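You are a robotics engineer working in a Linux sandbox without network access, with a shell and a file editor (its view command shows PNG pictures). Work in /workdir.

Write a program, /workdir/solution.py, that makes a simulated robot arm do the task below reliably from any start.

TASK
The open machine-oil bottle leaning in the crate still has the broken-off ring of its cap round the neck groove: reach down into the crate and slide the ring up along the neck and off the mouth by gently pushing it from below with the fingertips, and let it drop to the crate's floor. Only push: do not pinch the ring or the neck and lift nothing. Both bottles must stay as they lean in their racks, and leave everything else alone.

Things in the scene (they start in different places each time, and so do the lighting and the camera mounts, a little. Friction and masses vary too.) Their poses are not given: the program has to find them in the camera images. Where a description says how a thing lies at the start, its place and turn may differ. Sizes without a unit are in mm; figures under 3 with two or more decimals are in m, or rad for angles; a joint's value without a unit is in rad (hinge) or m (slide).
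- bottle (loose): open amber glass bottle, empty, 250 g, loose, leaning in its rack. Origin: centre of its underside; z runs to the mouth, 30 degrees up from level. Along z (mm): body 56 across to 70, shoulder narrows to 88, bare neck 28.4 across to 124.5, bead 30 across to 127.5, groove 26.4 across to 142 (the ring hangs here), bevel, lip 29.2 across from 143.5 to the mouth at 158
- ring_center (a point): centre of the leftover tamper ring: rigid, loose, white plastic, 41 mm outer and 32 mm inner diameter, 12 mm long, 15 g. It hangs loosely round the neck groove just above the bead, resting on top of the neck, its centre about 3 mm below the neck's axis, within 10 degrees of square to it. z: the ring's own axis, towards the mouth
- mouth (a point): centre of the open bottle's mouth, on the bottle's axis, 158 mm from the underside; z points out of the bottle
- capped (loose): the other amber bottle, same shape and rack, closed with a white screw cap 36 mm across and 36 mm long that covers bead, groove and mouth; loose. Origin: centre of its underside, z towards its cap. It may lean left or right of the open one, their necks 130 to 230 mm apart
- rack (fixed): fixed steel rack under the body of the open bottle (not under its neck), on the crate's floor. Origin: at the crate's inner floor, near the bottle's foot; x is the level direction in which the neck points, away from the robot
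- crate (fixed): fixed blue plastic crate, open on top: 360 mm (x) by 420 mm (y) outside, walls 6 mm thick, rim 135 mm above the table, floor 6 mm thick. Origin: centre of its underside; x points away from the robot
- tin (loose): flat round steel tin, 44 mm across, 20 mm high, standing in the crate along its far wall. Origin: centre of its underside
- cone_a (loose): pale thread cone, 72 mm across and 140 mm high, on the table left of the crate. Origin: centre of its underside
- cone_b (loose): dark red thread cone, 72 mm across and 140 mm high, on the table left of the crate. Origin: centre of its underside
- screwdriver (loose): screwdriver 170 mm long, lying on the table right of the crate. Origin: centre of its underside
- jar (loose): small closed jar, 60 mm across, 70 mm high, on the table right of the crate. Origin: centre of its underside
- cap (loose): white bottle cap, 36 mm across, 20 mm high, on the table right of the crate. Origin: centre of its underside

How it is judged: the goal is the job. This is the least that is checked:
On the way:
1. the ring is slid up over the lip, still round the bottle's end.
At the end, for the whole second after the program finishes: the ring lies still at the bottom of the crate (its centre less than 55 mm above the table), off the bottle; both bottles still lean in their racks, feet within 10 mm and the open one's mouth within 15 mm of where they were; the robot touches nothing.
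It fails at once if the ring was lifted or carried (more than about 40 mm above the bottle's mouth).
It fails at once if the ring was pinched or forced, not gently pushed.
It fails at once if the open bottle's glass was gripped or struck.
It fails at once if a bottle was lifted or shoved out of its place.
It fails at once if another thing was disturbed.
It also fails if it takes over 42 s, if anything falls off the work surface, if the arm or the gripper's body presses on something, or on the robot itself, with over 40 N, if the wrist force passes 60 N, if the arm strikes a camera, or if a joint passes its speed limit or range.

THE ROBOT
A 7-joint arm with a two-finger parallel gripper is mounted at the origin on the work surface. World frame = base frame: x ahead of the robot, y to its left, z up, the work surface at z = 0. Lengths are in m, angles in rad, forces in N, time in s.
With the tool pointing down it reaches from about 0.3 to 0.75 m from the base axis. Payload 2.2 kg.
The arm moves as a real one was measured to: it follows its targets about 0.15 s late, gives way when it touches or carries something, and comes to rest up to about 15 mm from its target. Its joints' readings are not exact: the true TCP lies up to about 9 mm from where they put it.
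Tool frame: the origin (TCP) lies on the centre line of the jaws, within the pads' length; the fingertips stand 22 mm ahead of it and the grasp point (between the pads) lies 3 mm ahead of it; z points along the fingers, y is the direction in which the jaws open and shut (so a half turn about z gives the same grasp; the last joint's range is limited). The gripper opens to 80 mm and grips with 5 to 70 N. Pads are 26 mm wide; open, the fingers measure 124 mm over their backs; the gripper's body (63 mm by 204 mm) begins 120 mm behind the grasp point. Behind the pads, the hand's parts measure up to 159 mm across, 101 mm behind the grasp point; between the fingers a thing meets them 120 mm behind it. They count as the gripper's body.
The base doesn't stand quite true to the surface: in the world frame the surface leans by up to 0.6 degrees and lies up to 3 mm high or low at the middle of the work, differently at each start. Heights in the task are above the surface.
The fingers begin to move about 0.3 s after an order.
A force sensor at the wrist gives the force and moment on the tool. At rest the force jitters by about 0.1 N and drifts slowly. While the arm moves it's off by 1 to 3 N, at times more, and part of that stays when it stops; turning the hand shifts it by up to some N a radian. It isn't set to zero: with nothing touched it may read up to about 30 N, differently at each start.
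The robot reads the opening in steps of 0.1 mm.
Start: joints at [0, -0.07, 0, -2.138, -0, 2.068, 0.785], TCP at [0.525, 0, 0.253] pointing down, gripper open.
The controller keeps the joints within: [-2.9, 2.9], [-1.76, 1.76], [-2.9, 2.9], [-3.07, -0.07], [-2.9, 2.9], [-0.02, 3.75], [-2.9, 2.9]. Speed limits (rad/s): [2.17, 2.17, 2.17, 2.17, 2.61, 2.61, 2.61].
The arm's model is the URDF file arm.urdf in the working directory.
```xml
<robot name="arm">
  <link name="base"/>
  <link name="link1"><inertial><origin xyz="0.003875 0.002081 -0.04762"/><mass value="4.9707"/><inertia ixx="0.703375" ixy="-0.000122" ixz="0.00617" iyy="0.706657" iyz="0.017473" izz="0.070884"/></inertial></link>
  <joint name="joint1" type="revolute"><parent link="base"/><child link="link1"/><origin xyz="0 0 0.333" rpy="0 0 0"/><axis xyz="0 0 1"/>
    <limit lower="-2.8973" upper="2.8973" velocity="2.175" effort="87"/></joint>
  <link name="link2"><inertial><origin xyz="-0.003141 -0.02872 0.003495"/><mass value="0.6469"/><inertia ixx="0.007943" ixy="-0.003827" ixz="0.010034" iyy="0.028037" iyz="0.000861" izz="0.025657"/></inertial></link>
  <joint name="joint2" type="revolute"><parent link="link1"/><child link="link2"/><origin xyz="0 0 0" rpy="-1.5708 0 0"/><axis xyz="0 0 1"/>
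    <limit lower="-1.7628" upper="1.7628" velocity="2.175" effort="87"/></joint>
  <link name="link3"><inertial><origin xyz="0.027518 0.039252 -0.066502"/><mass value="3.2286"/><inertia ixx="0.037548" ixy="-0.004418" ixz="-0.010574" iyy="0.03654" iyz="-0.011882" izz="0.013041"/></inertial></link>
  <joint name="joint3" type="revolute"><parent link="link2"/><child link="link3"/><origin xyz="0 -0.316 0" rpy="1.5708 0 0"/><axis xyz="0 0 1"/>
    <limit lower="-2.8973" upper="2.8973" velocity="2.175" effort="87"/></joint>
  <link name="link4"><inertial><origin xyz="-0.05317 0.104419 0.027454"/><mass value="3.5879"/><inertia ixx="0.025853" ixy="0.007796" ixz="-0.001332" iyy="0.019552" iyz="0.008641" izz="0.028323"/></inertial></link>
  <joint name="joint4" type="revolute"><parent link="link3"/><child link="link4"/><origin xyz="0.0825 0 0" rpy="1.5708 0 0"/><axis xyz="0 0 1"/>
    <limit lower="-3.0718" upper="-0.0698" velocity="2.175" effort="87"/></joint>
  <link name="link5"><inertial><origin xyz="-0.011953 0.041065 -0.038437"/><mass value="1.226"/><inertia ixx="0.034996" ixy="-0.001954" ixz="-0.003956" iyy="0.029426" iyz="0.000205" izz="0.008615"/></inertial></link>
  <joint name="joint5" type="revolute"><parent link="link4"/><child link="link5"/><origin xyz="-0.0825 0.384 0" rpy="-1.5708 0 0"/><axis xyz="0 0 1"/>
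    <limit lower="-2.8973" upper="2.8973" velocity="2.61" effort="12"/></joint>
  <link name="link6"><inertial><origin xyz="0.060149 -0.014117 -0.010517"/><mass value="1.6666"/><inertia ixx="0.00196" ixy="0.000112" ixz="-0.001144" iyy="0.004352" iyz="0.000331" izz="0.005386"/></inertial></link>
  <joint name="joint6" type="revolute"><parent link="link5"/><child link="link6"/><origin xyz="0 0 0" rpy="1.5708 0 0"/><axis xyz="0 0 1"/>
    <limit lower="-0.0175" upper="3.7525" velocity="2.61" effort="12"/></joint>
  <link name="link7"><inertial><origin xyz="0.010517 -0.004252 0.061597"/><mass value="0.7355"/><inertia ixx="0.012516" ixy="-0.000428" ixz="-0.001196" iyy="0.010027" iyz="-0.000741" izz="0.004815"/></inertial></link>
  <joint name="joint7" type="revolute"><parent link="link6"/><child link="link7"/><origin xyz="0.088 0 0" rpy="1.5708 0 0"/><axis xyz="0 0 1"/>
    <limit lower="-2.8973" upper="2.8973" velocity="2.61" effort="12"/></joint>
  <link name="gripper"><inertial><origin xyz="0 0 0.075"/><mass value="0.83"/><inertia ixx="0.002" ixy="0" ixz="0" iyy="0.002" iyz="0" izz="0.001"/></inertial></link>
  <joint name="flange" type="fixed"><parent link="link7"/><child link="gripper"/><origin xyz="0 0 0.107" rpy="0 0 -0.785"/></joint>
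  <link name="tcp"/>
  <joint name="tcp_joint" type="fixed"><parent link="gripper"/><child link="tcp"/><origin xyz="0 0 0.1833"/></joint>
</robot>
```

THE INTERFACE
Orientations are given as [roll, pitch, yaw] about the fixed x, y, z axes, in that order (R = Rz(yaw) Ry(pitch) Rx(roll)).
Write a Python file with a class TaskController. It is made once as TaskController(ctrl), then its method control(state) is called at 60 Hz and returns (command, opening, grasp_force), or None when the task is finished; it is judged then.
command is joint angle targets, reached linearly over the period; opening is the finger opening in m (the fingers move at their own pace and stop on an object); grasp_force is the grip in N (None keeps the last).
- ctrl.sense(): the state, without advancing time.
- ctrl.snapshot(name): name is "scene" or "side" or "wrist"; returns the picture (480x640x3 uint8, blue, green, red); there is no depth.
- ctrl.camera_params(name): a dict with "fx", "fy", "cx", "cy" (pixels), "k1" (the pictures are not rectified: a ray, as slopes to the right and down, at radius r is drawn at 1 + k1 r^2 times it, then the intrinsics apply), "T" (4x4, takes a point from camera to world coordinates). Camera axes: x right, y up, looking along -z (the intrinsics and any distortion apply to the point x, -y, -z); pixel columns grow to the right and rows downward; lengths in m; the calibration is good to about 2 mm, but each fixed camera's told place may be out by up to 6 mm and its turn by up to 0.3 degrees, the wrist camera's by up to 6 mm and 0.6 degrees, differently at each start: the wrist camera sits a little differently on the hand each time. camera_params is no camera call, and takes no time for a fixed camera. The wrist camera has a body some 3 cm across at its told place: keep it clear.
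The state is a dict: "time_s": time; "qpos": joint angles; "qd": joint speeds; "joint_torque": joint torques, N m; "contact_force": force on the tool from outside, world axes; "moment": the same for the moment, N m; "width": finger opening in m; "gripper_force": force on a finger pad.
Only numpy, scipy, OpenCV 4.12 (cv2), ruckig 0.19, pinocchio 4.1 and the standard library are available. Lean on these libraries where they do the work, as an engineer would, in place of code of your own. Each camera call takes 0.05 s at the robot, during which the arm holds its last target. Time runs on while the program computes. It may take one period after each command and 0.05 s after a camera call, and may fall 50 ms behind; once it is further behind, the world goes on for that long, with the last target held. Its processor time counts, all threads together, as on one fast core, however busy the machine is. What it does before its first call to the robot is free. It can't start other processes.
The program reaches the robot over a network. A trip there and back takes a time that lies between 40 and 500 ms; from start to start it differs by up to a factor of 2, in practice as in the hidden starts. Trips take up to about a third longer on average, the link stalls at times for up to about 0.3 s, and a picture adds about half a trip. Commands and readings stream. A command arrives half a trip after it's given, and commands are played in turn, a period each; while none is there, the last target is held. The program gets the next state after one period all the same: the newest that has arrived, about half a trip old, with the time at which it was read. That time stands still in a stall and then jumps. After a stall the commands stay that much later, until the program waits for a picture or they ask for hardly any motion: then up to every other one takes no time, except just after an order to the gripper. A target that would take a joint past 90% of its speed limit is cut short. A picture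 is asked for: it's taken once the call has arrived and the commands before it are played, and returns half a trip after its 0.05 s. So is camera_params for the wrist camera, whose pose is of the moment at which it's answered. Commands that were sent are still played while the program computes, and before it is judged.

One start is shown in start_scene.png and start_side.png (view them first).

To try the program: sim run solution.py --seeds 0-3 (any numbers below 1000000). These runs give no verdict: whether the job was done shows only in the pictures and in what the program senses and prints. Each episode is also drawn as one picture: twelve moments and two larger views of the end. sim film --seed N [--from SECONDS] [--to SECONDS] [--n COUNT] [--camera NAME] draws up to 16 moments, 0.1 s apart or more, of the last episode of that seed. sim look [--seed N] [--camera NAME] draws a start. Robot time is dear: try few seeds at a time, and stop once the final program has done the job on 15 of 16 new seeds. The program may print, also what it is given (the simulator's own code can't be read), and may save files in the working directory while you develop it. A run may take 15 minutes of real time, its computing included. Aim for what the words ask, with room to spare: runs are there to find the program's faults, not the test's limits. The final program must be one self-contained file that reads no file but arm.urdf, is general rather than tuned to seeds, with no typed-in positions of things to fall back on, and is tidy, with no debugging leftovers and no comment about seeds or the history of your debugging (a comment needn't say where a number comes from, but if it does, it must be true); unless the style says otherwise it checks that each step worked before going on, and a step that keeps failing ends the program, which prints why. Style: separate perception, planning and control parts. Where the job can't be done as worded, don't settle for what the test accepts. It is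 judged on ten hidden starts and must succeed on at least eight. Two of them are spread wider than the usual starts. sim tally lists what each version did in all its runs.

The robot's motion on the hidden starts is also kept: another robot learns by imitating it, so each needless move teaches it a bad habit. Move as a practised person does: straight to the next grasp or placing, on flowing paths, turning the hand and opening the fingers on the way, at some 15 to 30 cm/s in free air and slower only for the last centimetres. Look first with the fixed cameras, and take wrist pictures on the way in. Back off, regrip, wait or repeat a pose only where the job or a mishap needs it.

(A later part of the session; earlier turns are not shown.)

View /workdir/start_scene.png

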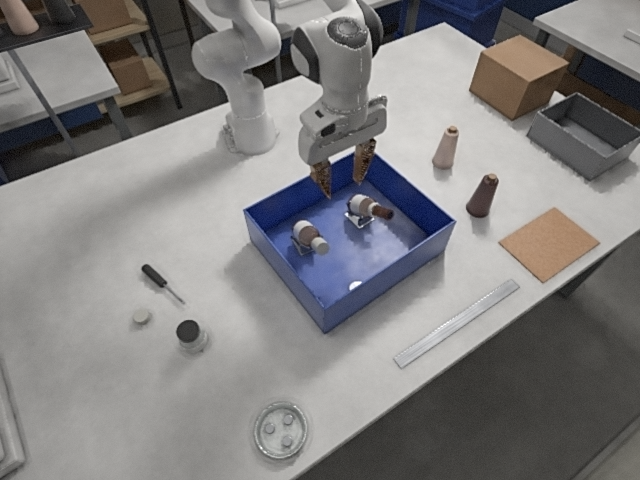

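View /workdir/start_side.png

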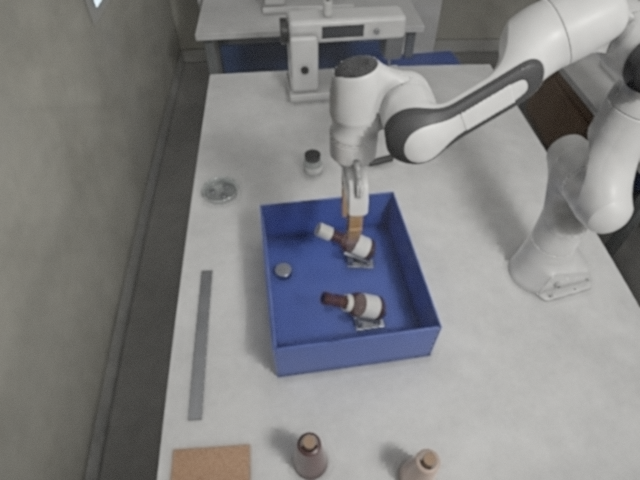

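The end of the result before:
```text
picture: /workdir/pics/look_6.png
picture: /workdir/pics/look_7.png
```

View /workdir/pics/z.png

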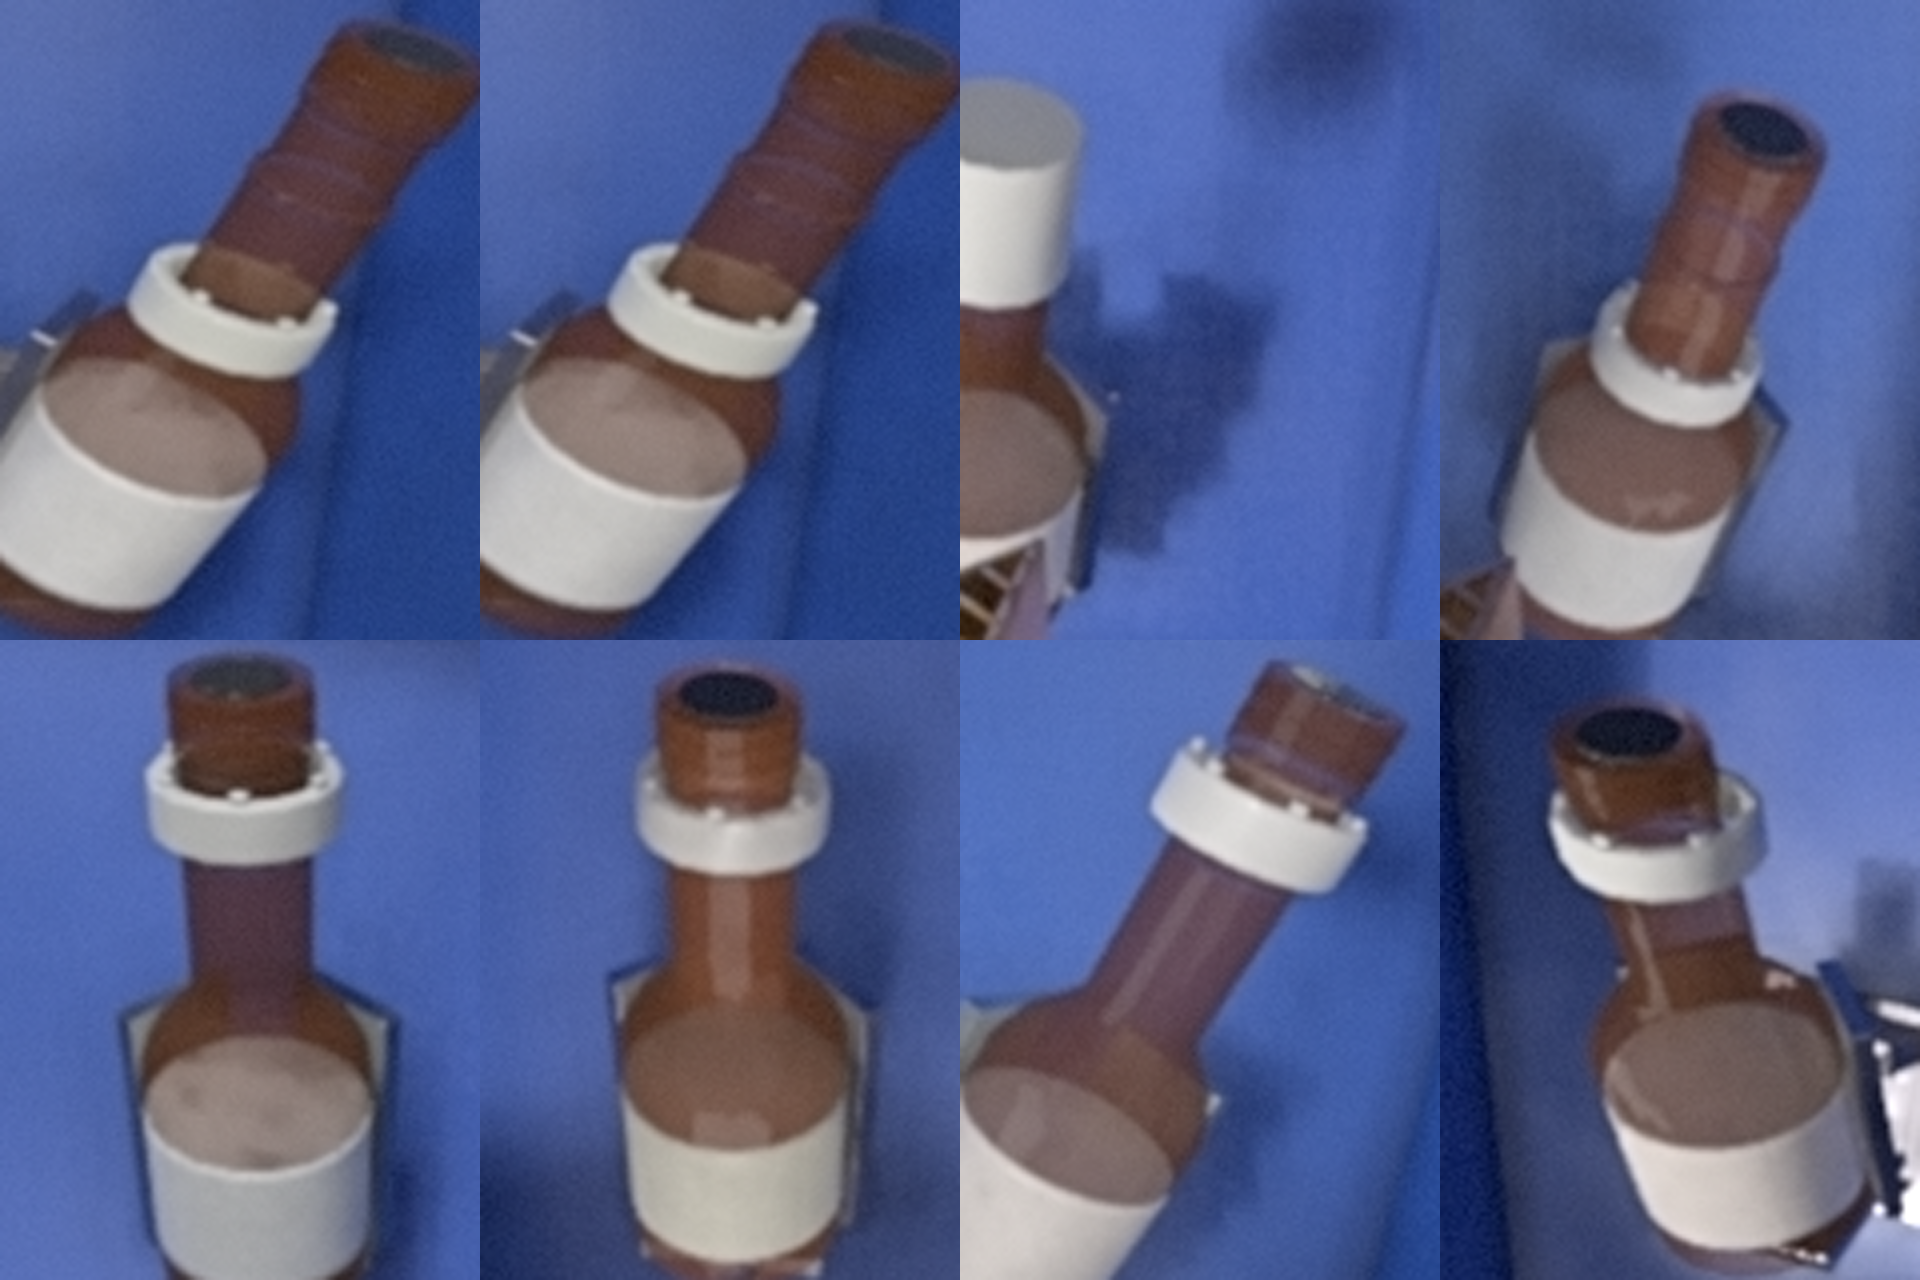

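```bash
cd /workdir; mkdir -p looks; for s in $(seq 0 47); do p=$(sim look --seed $s --camera wrist | awk '{print $2}'); mv $p looks/w$s.png; done; python3 - <<'E'
import cv2,numpy as np
ims=[]
for s in range(48):
    im=cv2.resize(cv2.imread(f'looks/w{s}.png')[:340],(320,170),interpolation=cv2.INTER_AREA); cv2.putText(im,str(s),(3,20),0,0.7,(0,255,255),2); ims.append(im)
cv2.imwrite('pics/z.png',np.vstack([np.hstack(ims[i:i+6]) for i in range(0,48,6)]))
E
cat > dev/arm_test.py <<'E'
import numpy as np, pickle, time, pinocchio as pin
from scipy.spatial.transform import Rotation as Ro
M=pin.buildModelFromUrdf('arm.urdf'); Dt=M.createData(); F=M.getFrameId('tcp')
Q0=np.array([0,-0.07,0,-2.138,0,2.068,0.785])
def fk(q):
    pin.framesForwardKinematics(M,Dt,q); return Dt.oMf[F].homogeneous.copy()
def ik(p,R,q):
    for _ in range(4):
        T=fk(q); e=np.r_[p-T[:3,3],pin.log3(R@T[:3,:3].T)]
        J=pin.computeFrameJacobian(M,Dt,q,F,pin.LOCAL_WORLD_ALIGNED)
        q=q+np.linalg.pinv(J)@e
    return q
class TaskController:
    def __init__(s, ctrl):
        s.c=ctrl; s.log=[]; s.g=s.run(); s.pics=[]
    def run(s):
        q=Q0.copy(); T=fk(q); p=T[:3,3]; R=T[:3,:3]; R0=R.copy(); w=0.08
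        rng=np.random.default_rng()
        def tilt(yaw,t): return Ro.from_euler('yz',[-t,yaw]).as_matrix()@R0
        W=[]
        for k in range(3):
            yaw=rng.uniform(-.5,.5); c=np.array([rng.uniform(.48,.62),rng.uniform(-.22,.22),0.21]); Rr=tilt(yaw,.52)
            W+=[(c-0.06*Rr[:,2],Rr,1.5,.046),(None,None,.7,.046),(c,Rr,1.0,.046),(None,None,.7,.034),(c+.055*Rr[:,0],Rr,2.5,.034),(None,None,.5,.06),(c+.055*Rr[:,0]+[0,0,.06],Rr,.8,.06)]
        for k,(p1,R1,d,w) in enumerate(W):
            if p1 is None: p1,R1=p,R
            n=int(d*60); rv=pin.log3(R1@R.T)
            for i in range(1,n+1):
                u=i/n; u=u**3*(10-15*u+6*u*u)
                q=ik(p+u*(p1-p),pin.exp3(u*rv)@R,q)
                yield q,w,None
            p,R=p1,R1
    def control(s,st):
        c=next(s.g,None)
        if c is None:
            pickle.dump(s.log,open(f"/workdir/data/arm_{time.time():.3f}.pkl","wb")); return None
        s.log.append((dict(st),c)); return c
E
sim run dev/arm_test.py --seeds 0-2
```

View /workdir/pics/z.png

```text
seed 0: ran (24.45 s)
  peaks (forces smoothed over 0.04 s; joint_speed as a share of its limit): {'wrist_N': 1.34, 'joint_speed': 0.49}
seed 1: ran (24.43 s)
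  peaks (forces smoothed over 0.04 s; joint_speed as a share of its limit): {'wrist_N': 1.12, 'joint_speed': 0.34}
seed 2: ran (24.43 s)
  peaks (forces smoothed over 0.04 s; joint_speed as a share of its limit): {'wrist_N': 1.14, 'joint_speed': 0.35}
seed 0 drawn, picture: /workdir/pics/film_21_0.png
seed 1 drawn, picture: /workdir/pics/film_21_1.png
seed 2 drawn, picture: /workdir/pics/film_21_2.png
3 run
```

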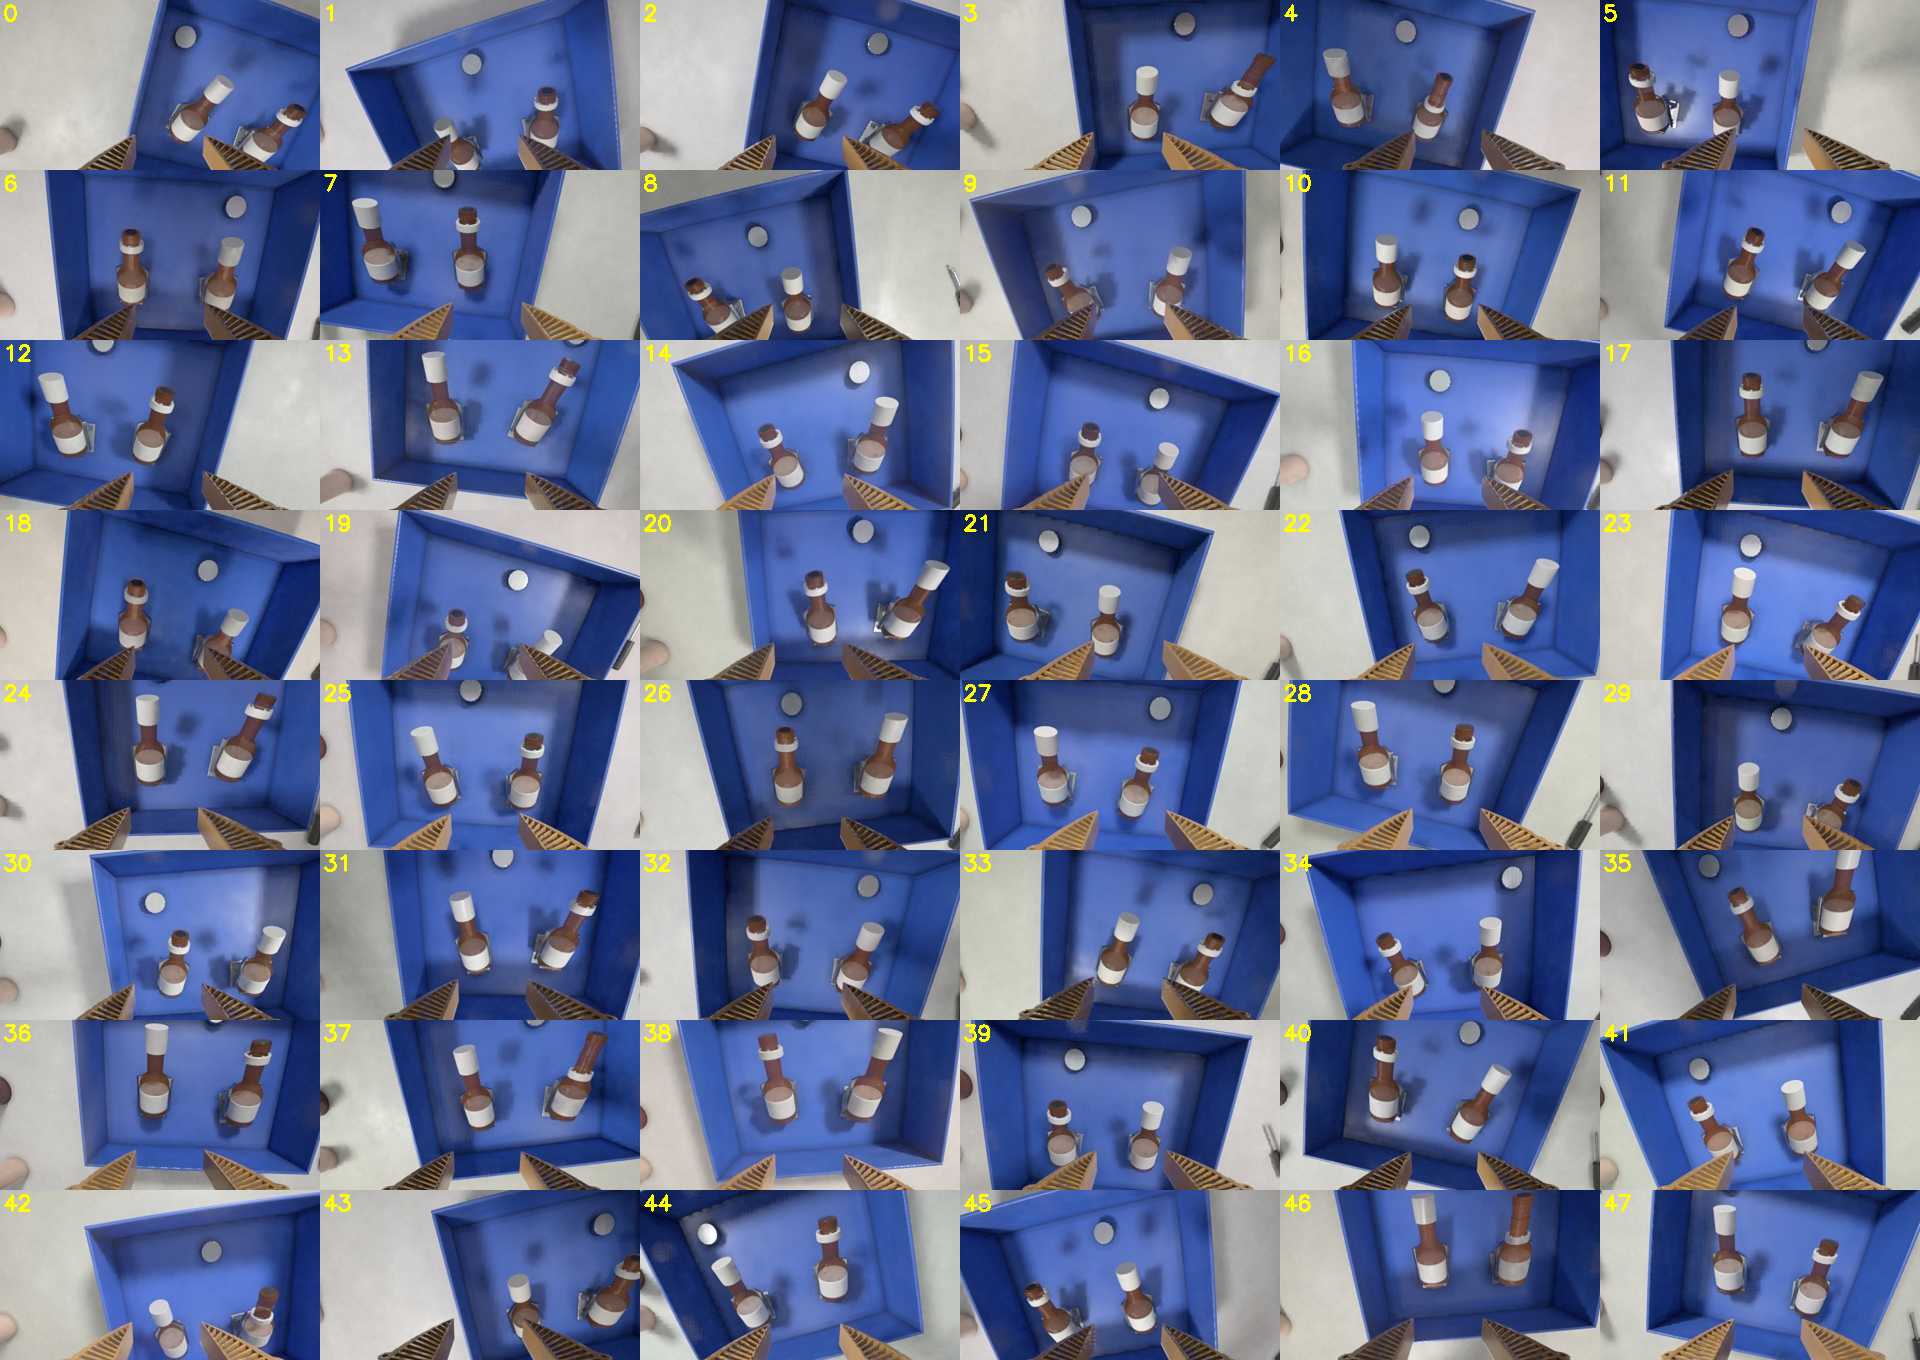

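```bash
cd /workdir; cat > dev/plot.py <<'E'
import cv2,numpy as np
COL=[(0,0,220),(0,150,0),(220,0,0),(0,150,200),(200,0,200),(150,150,0),(0,0,0)]
def panel(series,title='',W=900,H=220,ylim=None,dots=False):
    im=np.full((H,W,3),255,np.uint8)
    x0=min(np.min(s[0]) for s in series);x1=max(np.max(s[0]) for s in series)
    y0,y1=ylim or (min(np.min(s[1]) for s in series),max(np.max(s[1]) for s in series))
    X=lambda x:50+(np.asarray(x)-x0)/(x1-x0+1e-12)*(W-60); Y=lambda y:H-18-(np.asarray(y)-y0)/(y1-y0+1e-12)*(H-30)
    def ticks(a,b):
        r=(b-a)/6+1e-12; m=10**np.floor(np.log10(r)); st=m*min([1,2,5,10],key=lambda k:abs(k*m-r)); return np.arange(np.ceil(a/st),np.floor(b/st)+1)*st
    for t in ticks(y0,y1): cv2.line(im,(50,int(Y(t))),(W,int(Y(t))),(215,)*3); cv2.putText(im,f'{t:.4g}',(0,int(Y(t))+4),0,.4,(0,0,0))
    for t in ticks(x0,x1): cv2.line(im,(int(X(t)),0),(int(X(t)),H-18),(215,)*3); cv2.putText(im,f'{t:.4g}',(int(X(t))-8,H-4),0,.4,(0,0,0))
    for k,(x,y) in enumerate(series):
        P=np.c_[X(x),np.clip(Y(y),-5,H+5)].astype(np.int32)
        if dots:
            for p in P: cv2.circle(im,tuple(map(int,p)),1,COL[k%7],-1)
        else: cv2.polylines(im,[P],False,COL[k%7],1,cv2.LINE_AA)
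    cv2.putText(im,title,(55,12),0,.45,(0,0,0)); return im
E
cat > dev/an.py <<'E'
import sys; sys.path.insert(0,'dev')
from plot import *; from arm_test import fk
import pickle,glob
cols=[]
for f in sorted(glob.glob('data/arm_*'))[:2]:
    L=pickle.load(open(f,'rb'))
    t=np.array([s['time_s'] for s,c in L]); q=np.array([s['qpos'] for s,c in L]); u=np.array([c[0] for s,c in L]); tc=np.arange(len(L))/60
    print(t[:14], (tc-t)[::100])
    d=np.median(tc-t)
    ud=np.array([np.interp(t-d-0.15,tc,u[:,j]) for j in range(7)]).T
    P=[panel([(t,1e3*(ud-q)[:,j]),(t,30*(q[:,j]-q[:,j].mean()))],f'j{j+1} err mrad',H=150) for j in range(7)]
    e=np.array([fk(a)[:3,:3].T@(fk(a)[:3,3]-fk(b)[:3,3]) for a,b in zip(ud,q)])*1e3
    P.append(panel([(t,e[:,j]) for j in range(3)],'tool err'))
    P.append(panel([(t,[s['width']*1e3 for s,c in L]),(tc,[c[1]*1e3 for s,c in L])],'w',H=150))
    Fz=np.array([s['contact_force'] for s,c in L]); P.append(panel([(t,Fz[:,j]-Fz[0,j]) for j in range(3)],'F',H=150))
    cols.append(np.vstack(P))
cv2.imwrite('pics/z.png',np.hstack(cols))
E
python3 dev/an.py
```

View /workdir/pics/z.png

```text
[0.     0.     0.0083 0.025  0.0333 0.0583 0.075  0.0833 0.1083 0.125
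 0.1417 0.1583 0.175  0.1917] [0.         0.02496667 0.02503333 0.025      0.02496667 0.02503333
 0.025      0.03336667 0.02503333 0.025      0.02496667 0.03333333
 0.025      0.02496667]
[0.     0.     0.     0.0167 0.0333 0.05   0.0667 0.0833 0.1    0.1167
 0.1333 0.15   0.1667 0.1833] [0.         0.03336667 0.03333333 0.0333     0.03336667 0.03333333
 0.0333     0.03336667 0.03333333 0.0333     0.03336667 0.03333333
 0.0333     0.03336667]
```

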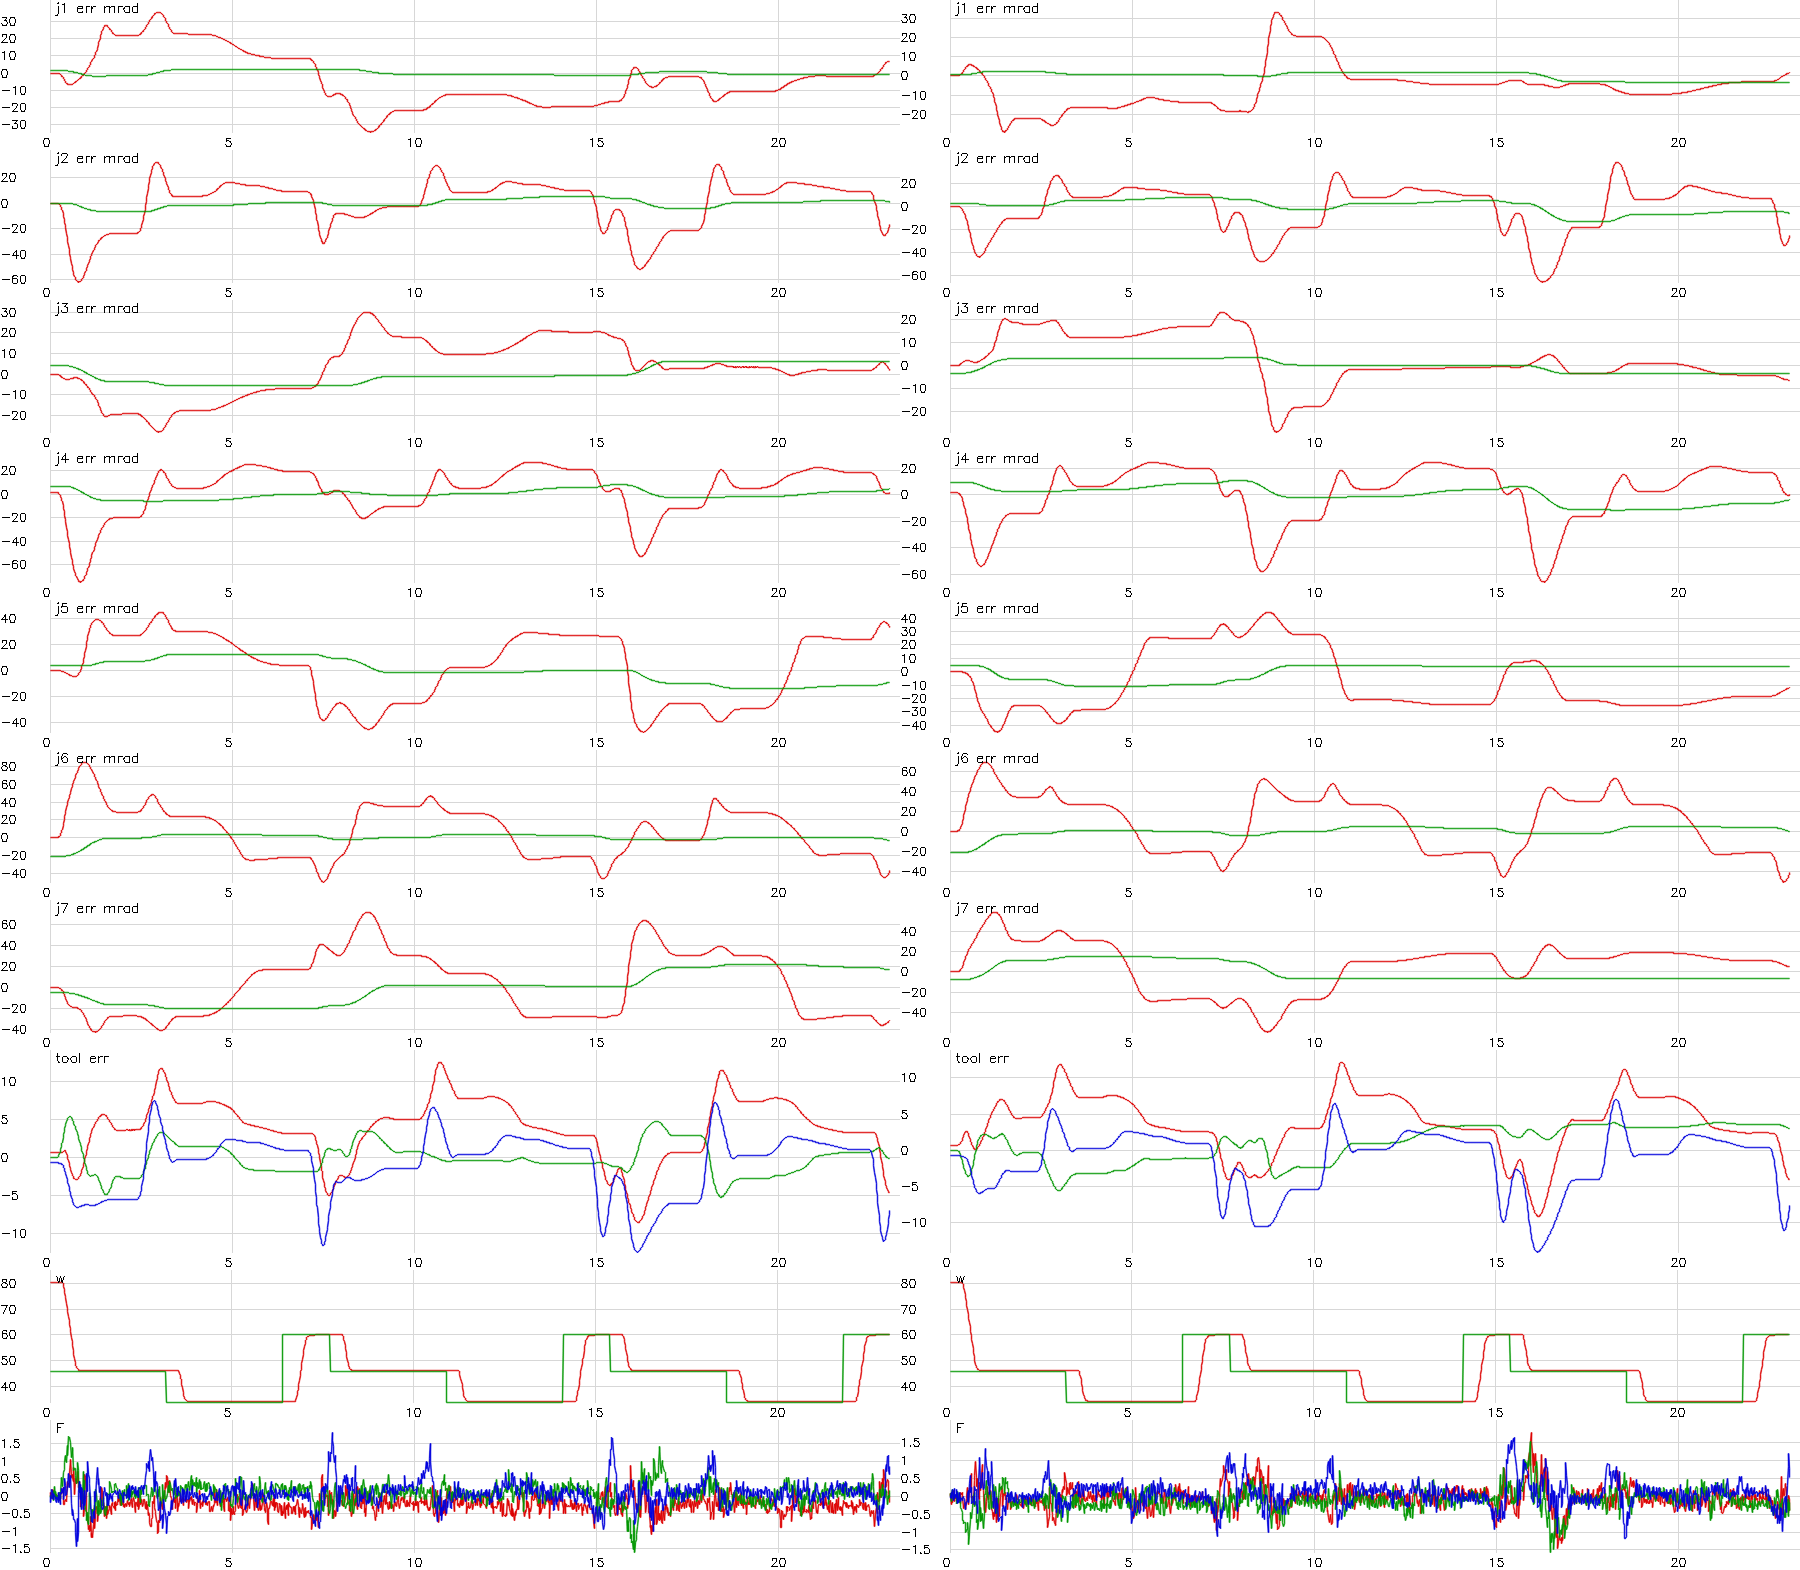

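```bash
cd /workdir; cat > dev/ident.py <<'E'
import sys; sys.path.insert(0,'dev')
from plot import *; from arm_test import fk,M,Dt,F,pin
import pickle,glob
from scipy.signal import savgol_filter
np.set_printoptions(precision=3,suppress=True,linewidth=170)
cols=[]
for f in sorted(glob.glob('data/arm_*')):
    L=pickle.load(open(f,'rb'))
    t=np.array([s['time_s'] for s,c in L]); u=np.array([c[0] for s,c in L]); tc=np.arange(len(L))/60
    _,ix=np.unique(t,return_index=True)
    g=lambda k:np.array([s[k] for s,c in L])[ix]
    d0=np.median(tc-t); t=t[ix]; q,qd,tau=g('qpos'),g('qd'),g('joint_torque')
    G=np.array([pin.computeGeneralizedGravity(M,Dt,a).copy() for a in q])
    best=None
    for off in (0.,-0.1,-0.1833):
      Js=[]
      for a in q:
        J=pin.computeFrameJacobian(M,Dt,a,F,pin.LOCAL_WORLD_ALIGNED).copy(); r=fk(a)[:3,2]*off; J[:3]-=pin.skew(r)@J[3:]; Js.append(J)
      Js=np.array(Js); A1=np.einsum('nki,nkj->nij',Js[:,:3],Js[:,:3]);A2=np.einsum('nki,nkj->nij',Js[:,3:],Js[:,3:])
      for d in np.arange(0.02,0.16,0.01):
        e=np.array([np.interp(t-d,tc,u[:,j]) for j in range(7)]).T-q
        I=np.eye(7)
        X=np.concatenate([e[:,:,None]*I,(A1@e[...,None]),(A2@e[...,None]),-qd[:,:,None]*I,-A1@qd[...,None],-A2@qd[...,None],np.ones_like(e)[:,:,None]*I],2).reshape(-1,25)
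        y=(tau-G).ravel(); p=np.linalg.lstsq(X,y,rcond=None)[0]; r=(y-X@p).reshape(-1,7)
        if best is None or r.std()<best[0]: best=(r.std(),off,d,p,r)
    print(d0,best[:3],'\n',best[3][:9],'\n',best[3][9:18],best[3][18:],best[4].std(0))
    v=savgol_filter(qd,9,2,axis=0); acc=savgol_filter(qd,15,2,deriv=1,delta=1/60,axis=0)
    fr=tau-np.array([pin.rnea(M,Dt,a,b,c).copy() for a,b,c in zip(q,v,acc)])
    cols.append(np.vstack([panel([(np.clip(v[:,j],-.3,.3),fr[:,j])],f'j{j+1}',W=600,H=200,dots=True) for j in range(7)]))
cv2.imwrite('pics/z.png',np.hstack(cols))
E
python3 dev/ident.py
```

View /workdir/pics/z.png

```text
0.025000000000000355 (np.float64(0.041378997921726945), -0.1833, np.float64(0.10999999999999999)) 
 [ 40.635  26.286  49.664  25.992  34.959  24.32    9.954 744.049  15.623] 
 [ 5.738  5.908  6.55   6.151  3.564  2.245  1.262 37.089  2.1  ] [ 0.053  0.284  0.06   0.086 -0.03   0.021 -0.068] [0.058 0.048 0.058 0.034 0.022 0.029 0.022]
0.033333333333333215 (np.float64(0.03553332923392226), -0.1833, np.float64(0.10999999999999999)) 
 [ 41.626  29.412  50.222  26.127  34.724  24.265  10.076 714.286  15.05 ] 
 [ 6.39   6.377  6.959  6.111  3.531  2.229  1.227 34.597  2.02 ] [-0.169  0.024 -0.202  0.03  -0.022  0.03  -0.064] [0.043 0.05  0.034 0.037 0.02  0.037 0.015]
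0.04166666666666667 (np.float64(0.027028228853840843), -0.1833, np.float64(0.12999999999999998)) 
 [ 41.039  27.541  48.938  25.995  35.276  24.685  10.05  752.945  15.026] 
 [ 5.752  6.205  6.181  6.127  3.49   2.201  1.249 35.448  1.905] [-0.11   0.116 -0.132  0.009 -0.003  0.002 -0.067] [0.026 0.036 0.027 0.025 0.02  0.032 0.019]
```

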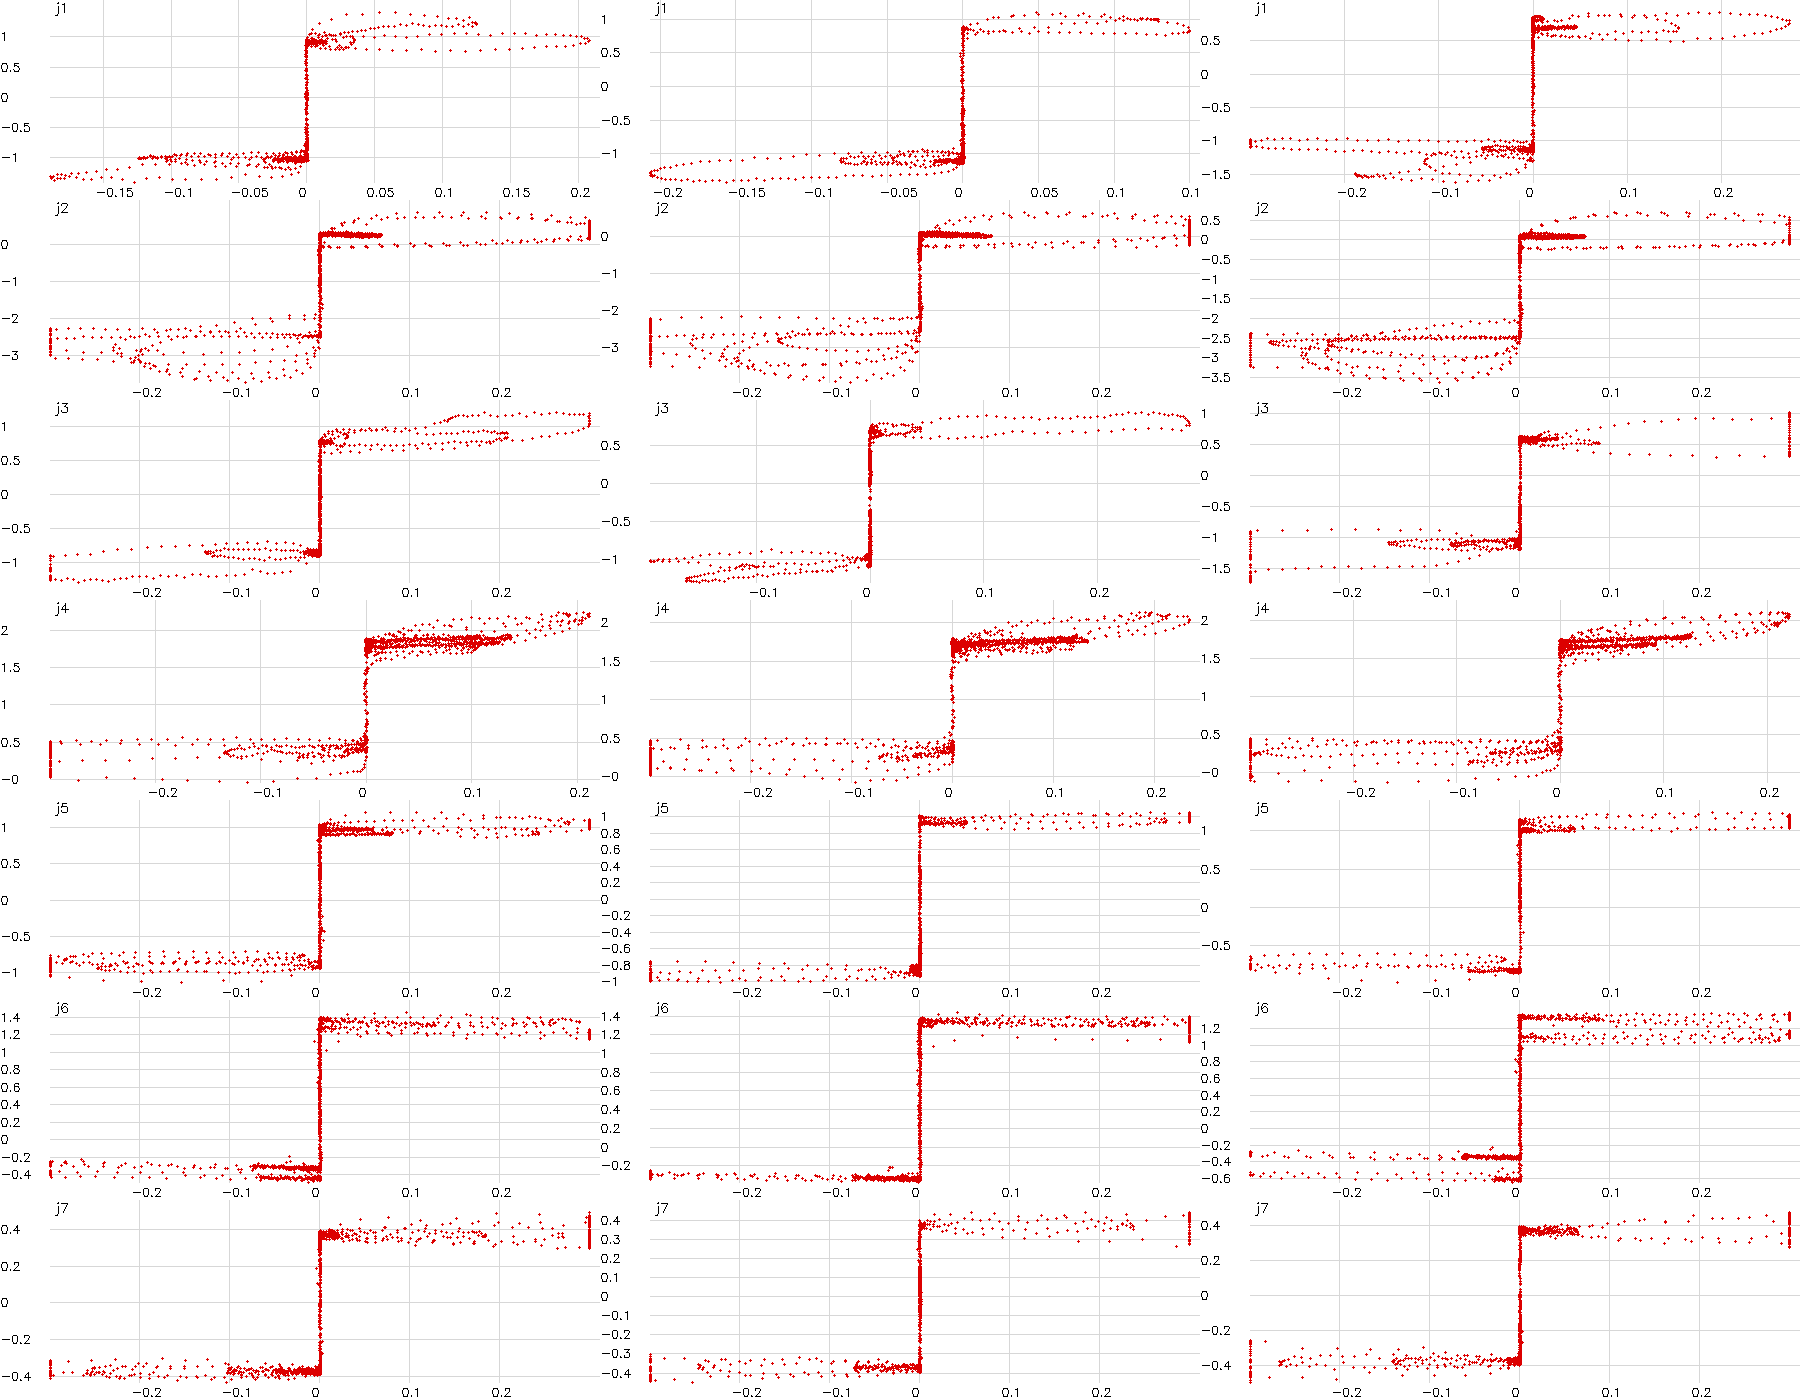

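```bash
cd /workdir; cat > dev/ident2.py <<'E'
import sys; sys.path.insert(0,'dev')
from plot import *; from arm_test import fk,M,Dt,F,pin
import pickle,glob
from scipy.signal import savgol_filter,lfilter
np.set_printoptions(precision=3,suppress=True,linewidth=170)
Kq=np.diag([40,30,50,25,35,25,10.]);Kx=np.diag([750.]*3+[15.]*3);Dq=np.diag([4,6,5,5,3,2,1.]);Dx=np.diag([37.]*3+[2.]*3)
G=M.getFrameId('gripper')
for f in sorted(glob.glob('data/arm_*')):
    L=pickle.load(open(f,'rb'))
    t=np.array([s['time_s'] for s,c in L]); u=np.array([c[0] for s,c in L]); tc=np.arange(len(L))/60
    _,ix=np.unique(t,return_index=True)
    g=lambda k:np.array([s[k] for s,c in L])[ix]
    t=t[ix]; q,qd,tau=g('qpos'),g('qd'),g('joint_torque')
    Gv=np.array([pin.computeGeneralizedGravity(M,Dt,a).copy() for a in q])
    J=np.array([pin.computeFrameJacobian(M,Dt,a,G,pin.LOCAL_WORLD_ALIGNED).copy() for a in q]); Jt=J.transpose(0,2,1)
    K=Kq+Jt@Kx@J; D=Dq+Jt@Dx@J
    res=[]
    for tf in (1e-3,.02,.04,.06,.08):
      al=1-np.exp(-1/600/tf); tt=np.arange(0,tc[-1],1/600); uu=np.array([np.interp(tt,tc,u[:,j]) for j in range(7)]).T; uf=lfilter([al],[1,al-1],uu-uu[0],axis=0)+uu[0]
      for d in np.arange(0.0,0.16,0.005):
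        e=np.array([np.interp(t-d,tt,uf[:,j]) for j in range(7)]).T-q
        r=tau-Gv-(K@e[...,None]-D@qd[...,None])[...,0]
        res.append((r.std(0).mean(),tf,d,r.mean(0),e))
    b=min(res,key=lambda r:r[0]); print(b[:4]); e=b[4]
    v=savgol_filter(qd,9,2,axis=0); tu=np.arange(0,t[-1],1/60)
    vv=np.array([np.interp(tu,t,qd[:,j]) for j in range(7)]).T; aa=savgol_filter(vv,11,2,deriv=1,delta=1/60,axis=0); acc=np.array([np.interp(t,tu,aa[:,j]) for j in range(7)]).T
    fr=(K@e[...,None]-D@qd[...,None])[...,0]+Gv-np.array([pin.rnea(M,Dt,a,b,c).copy() for a,b,c in zip(q,v,acc)])
    for j in range(7):
        m=abs(v[:,j])>0.005
        X=np.c_[np.sign(v[m,j]),np.ones(m.sum()),v[m,j],acc[m,j]]
        p=np.linalg.lstsq(X,fr[m,j],rcond=None)[0]; print(j+1,p,(fr[m,j]-X@p).std().round(3), 'Jz',J[m,2,j].mean().round(3), 'corr',np.polyfit(J[m,2,j],fr[m,j]-X@p,1)[0].round(2) if j else '')
E
python3 dev/ident2.py
```

```text
(np.float64(0.07032840205849226), 0.001, np.float64(0.115), array([ 0.057,  0.28 ,  0.057,  0.097, -0.021,  0.018, -0.071]))
1 [ 0.952 -0.095  1.354  0.217] 0.061 Jz 0.0 corr 
2 [ 1.511 -1.494  0.397  0.343] 0.093 Jz -0.516 corr 0.48
3 [ 0.805 -0.083  1.25   0.102] 0.06 Jz 0.009 corr -0.44
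4 [0.679 1.044 1.087 0.136] 0.063 Jz 0.465 corr 2.22
5 [0.919 0.085 0.466 0.083] 0.044 Jz 0.004 corr -4.2
6 [0.853 0.453 0.056 0.027] 0.078 Jz 0.121 corr 1.74
7 [0.371 0.064 0.2   0.05 ] 0.013 Jz 0.0 corr -25333652214985.36
(np.float64(0.06621659800055578), 0.001, np.float64(0.115), array([-0.158,  0.061, -0.191,  0.005, -0.02 ,  0.01 , -0.063]))
1 [0.981 0.067 1.602 0.191] 0.054 Jz 0.0 corr 
2 [ 1.503 -1.478  0.349  0.346] 0.098 Jz -0.492 corr 0.09
3 [0.85  0.048 1.204 0.086] 0.04 Jz -0.006 corr -2.67
4 [0.688 1.048 0.92  0.112] 0.062 Jz 0.465 corr 2.16
5 [0.9   0.064 0.525 0.076] 0.019 Jz 0.006 corr -2.15
6 [0.864 0.485 0.053 0.024] 0.041 Jz 0.123 corr 1.93
7 [0.364 0.06  0.179 0.036] 0.012 Jz -0.0 corr 1724382071795.27
(np.float64(0.08401449497732498), 0.02, np.float64(0.115), array([-0.107,  0.113, -0.142,  0.031, -0.003, -0.002, -0.066]))
1 [ 0.903 -0.114  1.722  0.324] 0.105 Jz 0.0 corr 
2 [ 1.429 -1.416  0.191  0.312] 0.075 Jz -0.445 corr 0.09
3 [ 0.818 -0.112  0.827  0.113] 0.082 Jz 0.031 corr -1.4
4 [0.65  1.004 0.931 0.13 ] 0.076 Jz 0.46 corr 0.79
5 [0.928 0.138 0.37  0.082] 0.043 Jz -0.003 corr -6.23
6 [0.862 0.412 0.002 0.042] 0.11 Jz 0.12 corr 6.99
7 [0.373 0.064 0.173 0.05 ] 0.012 Jz 0.0 corr -155540576221665.4
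```

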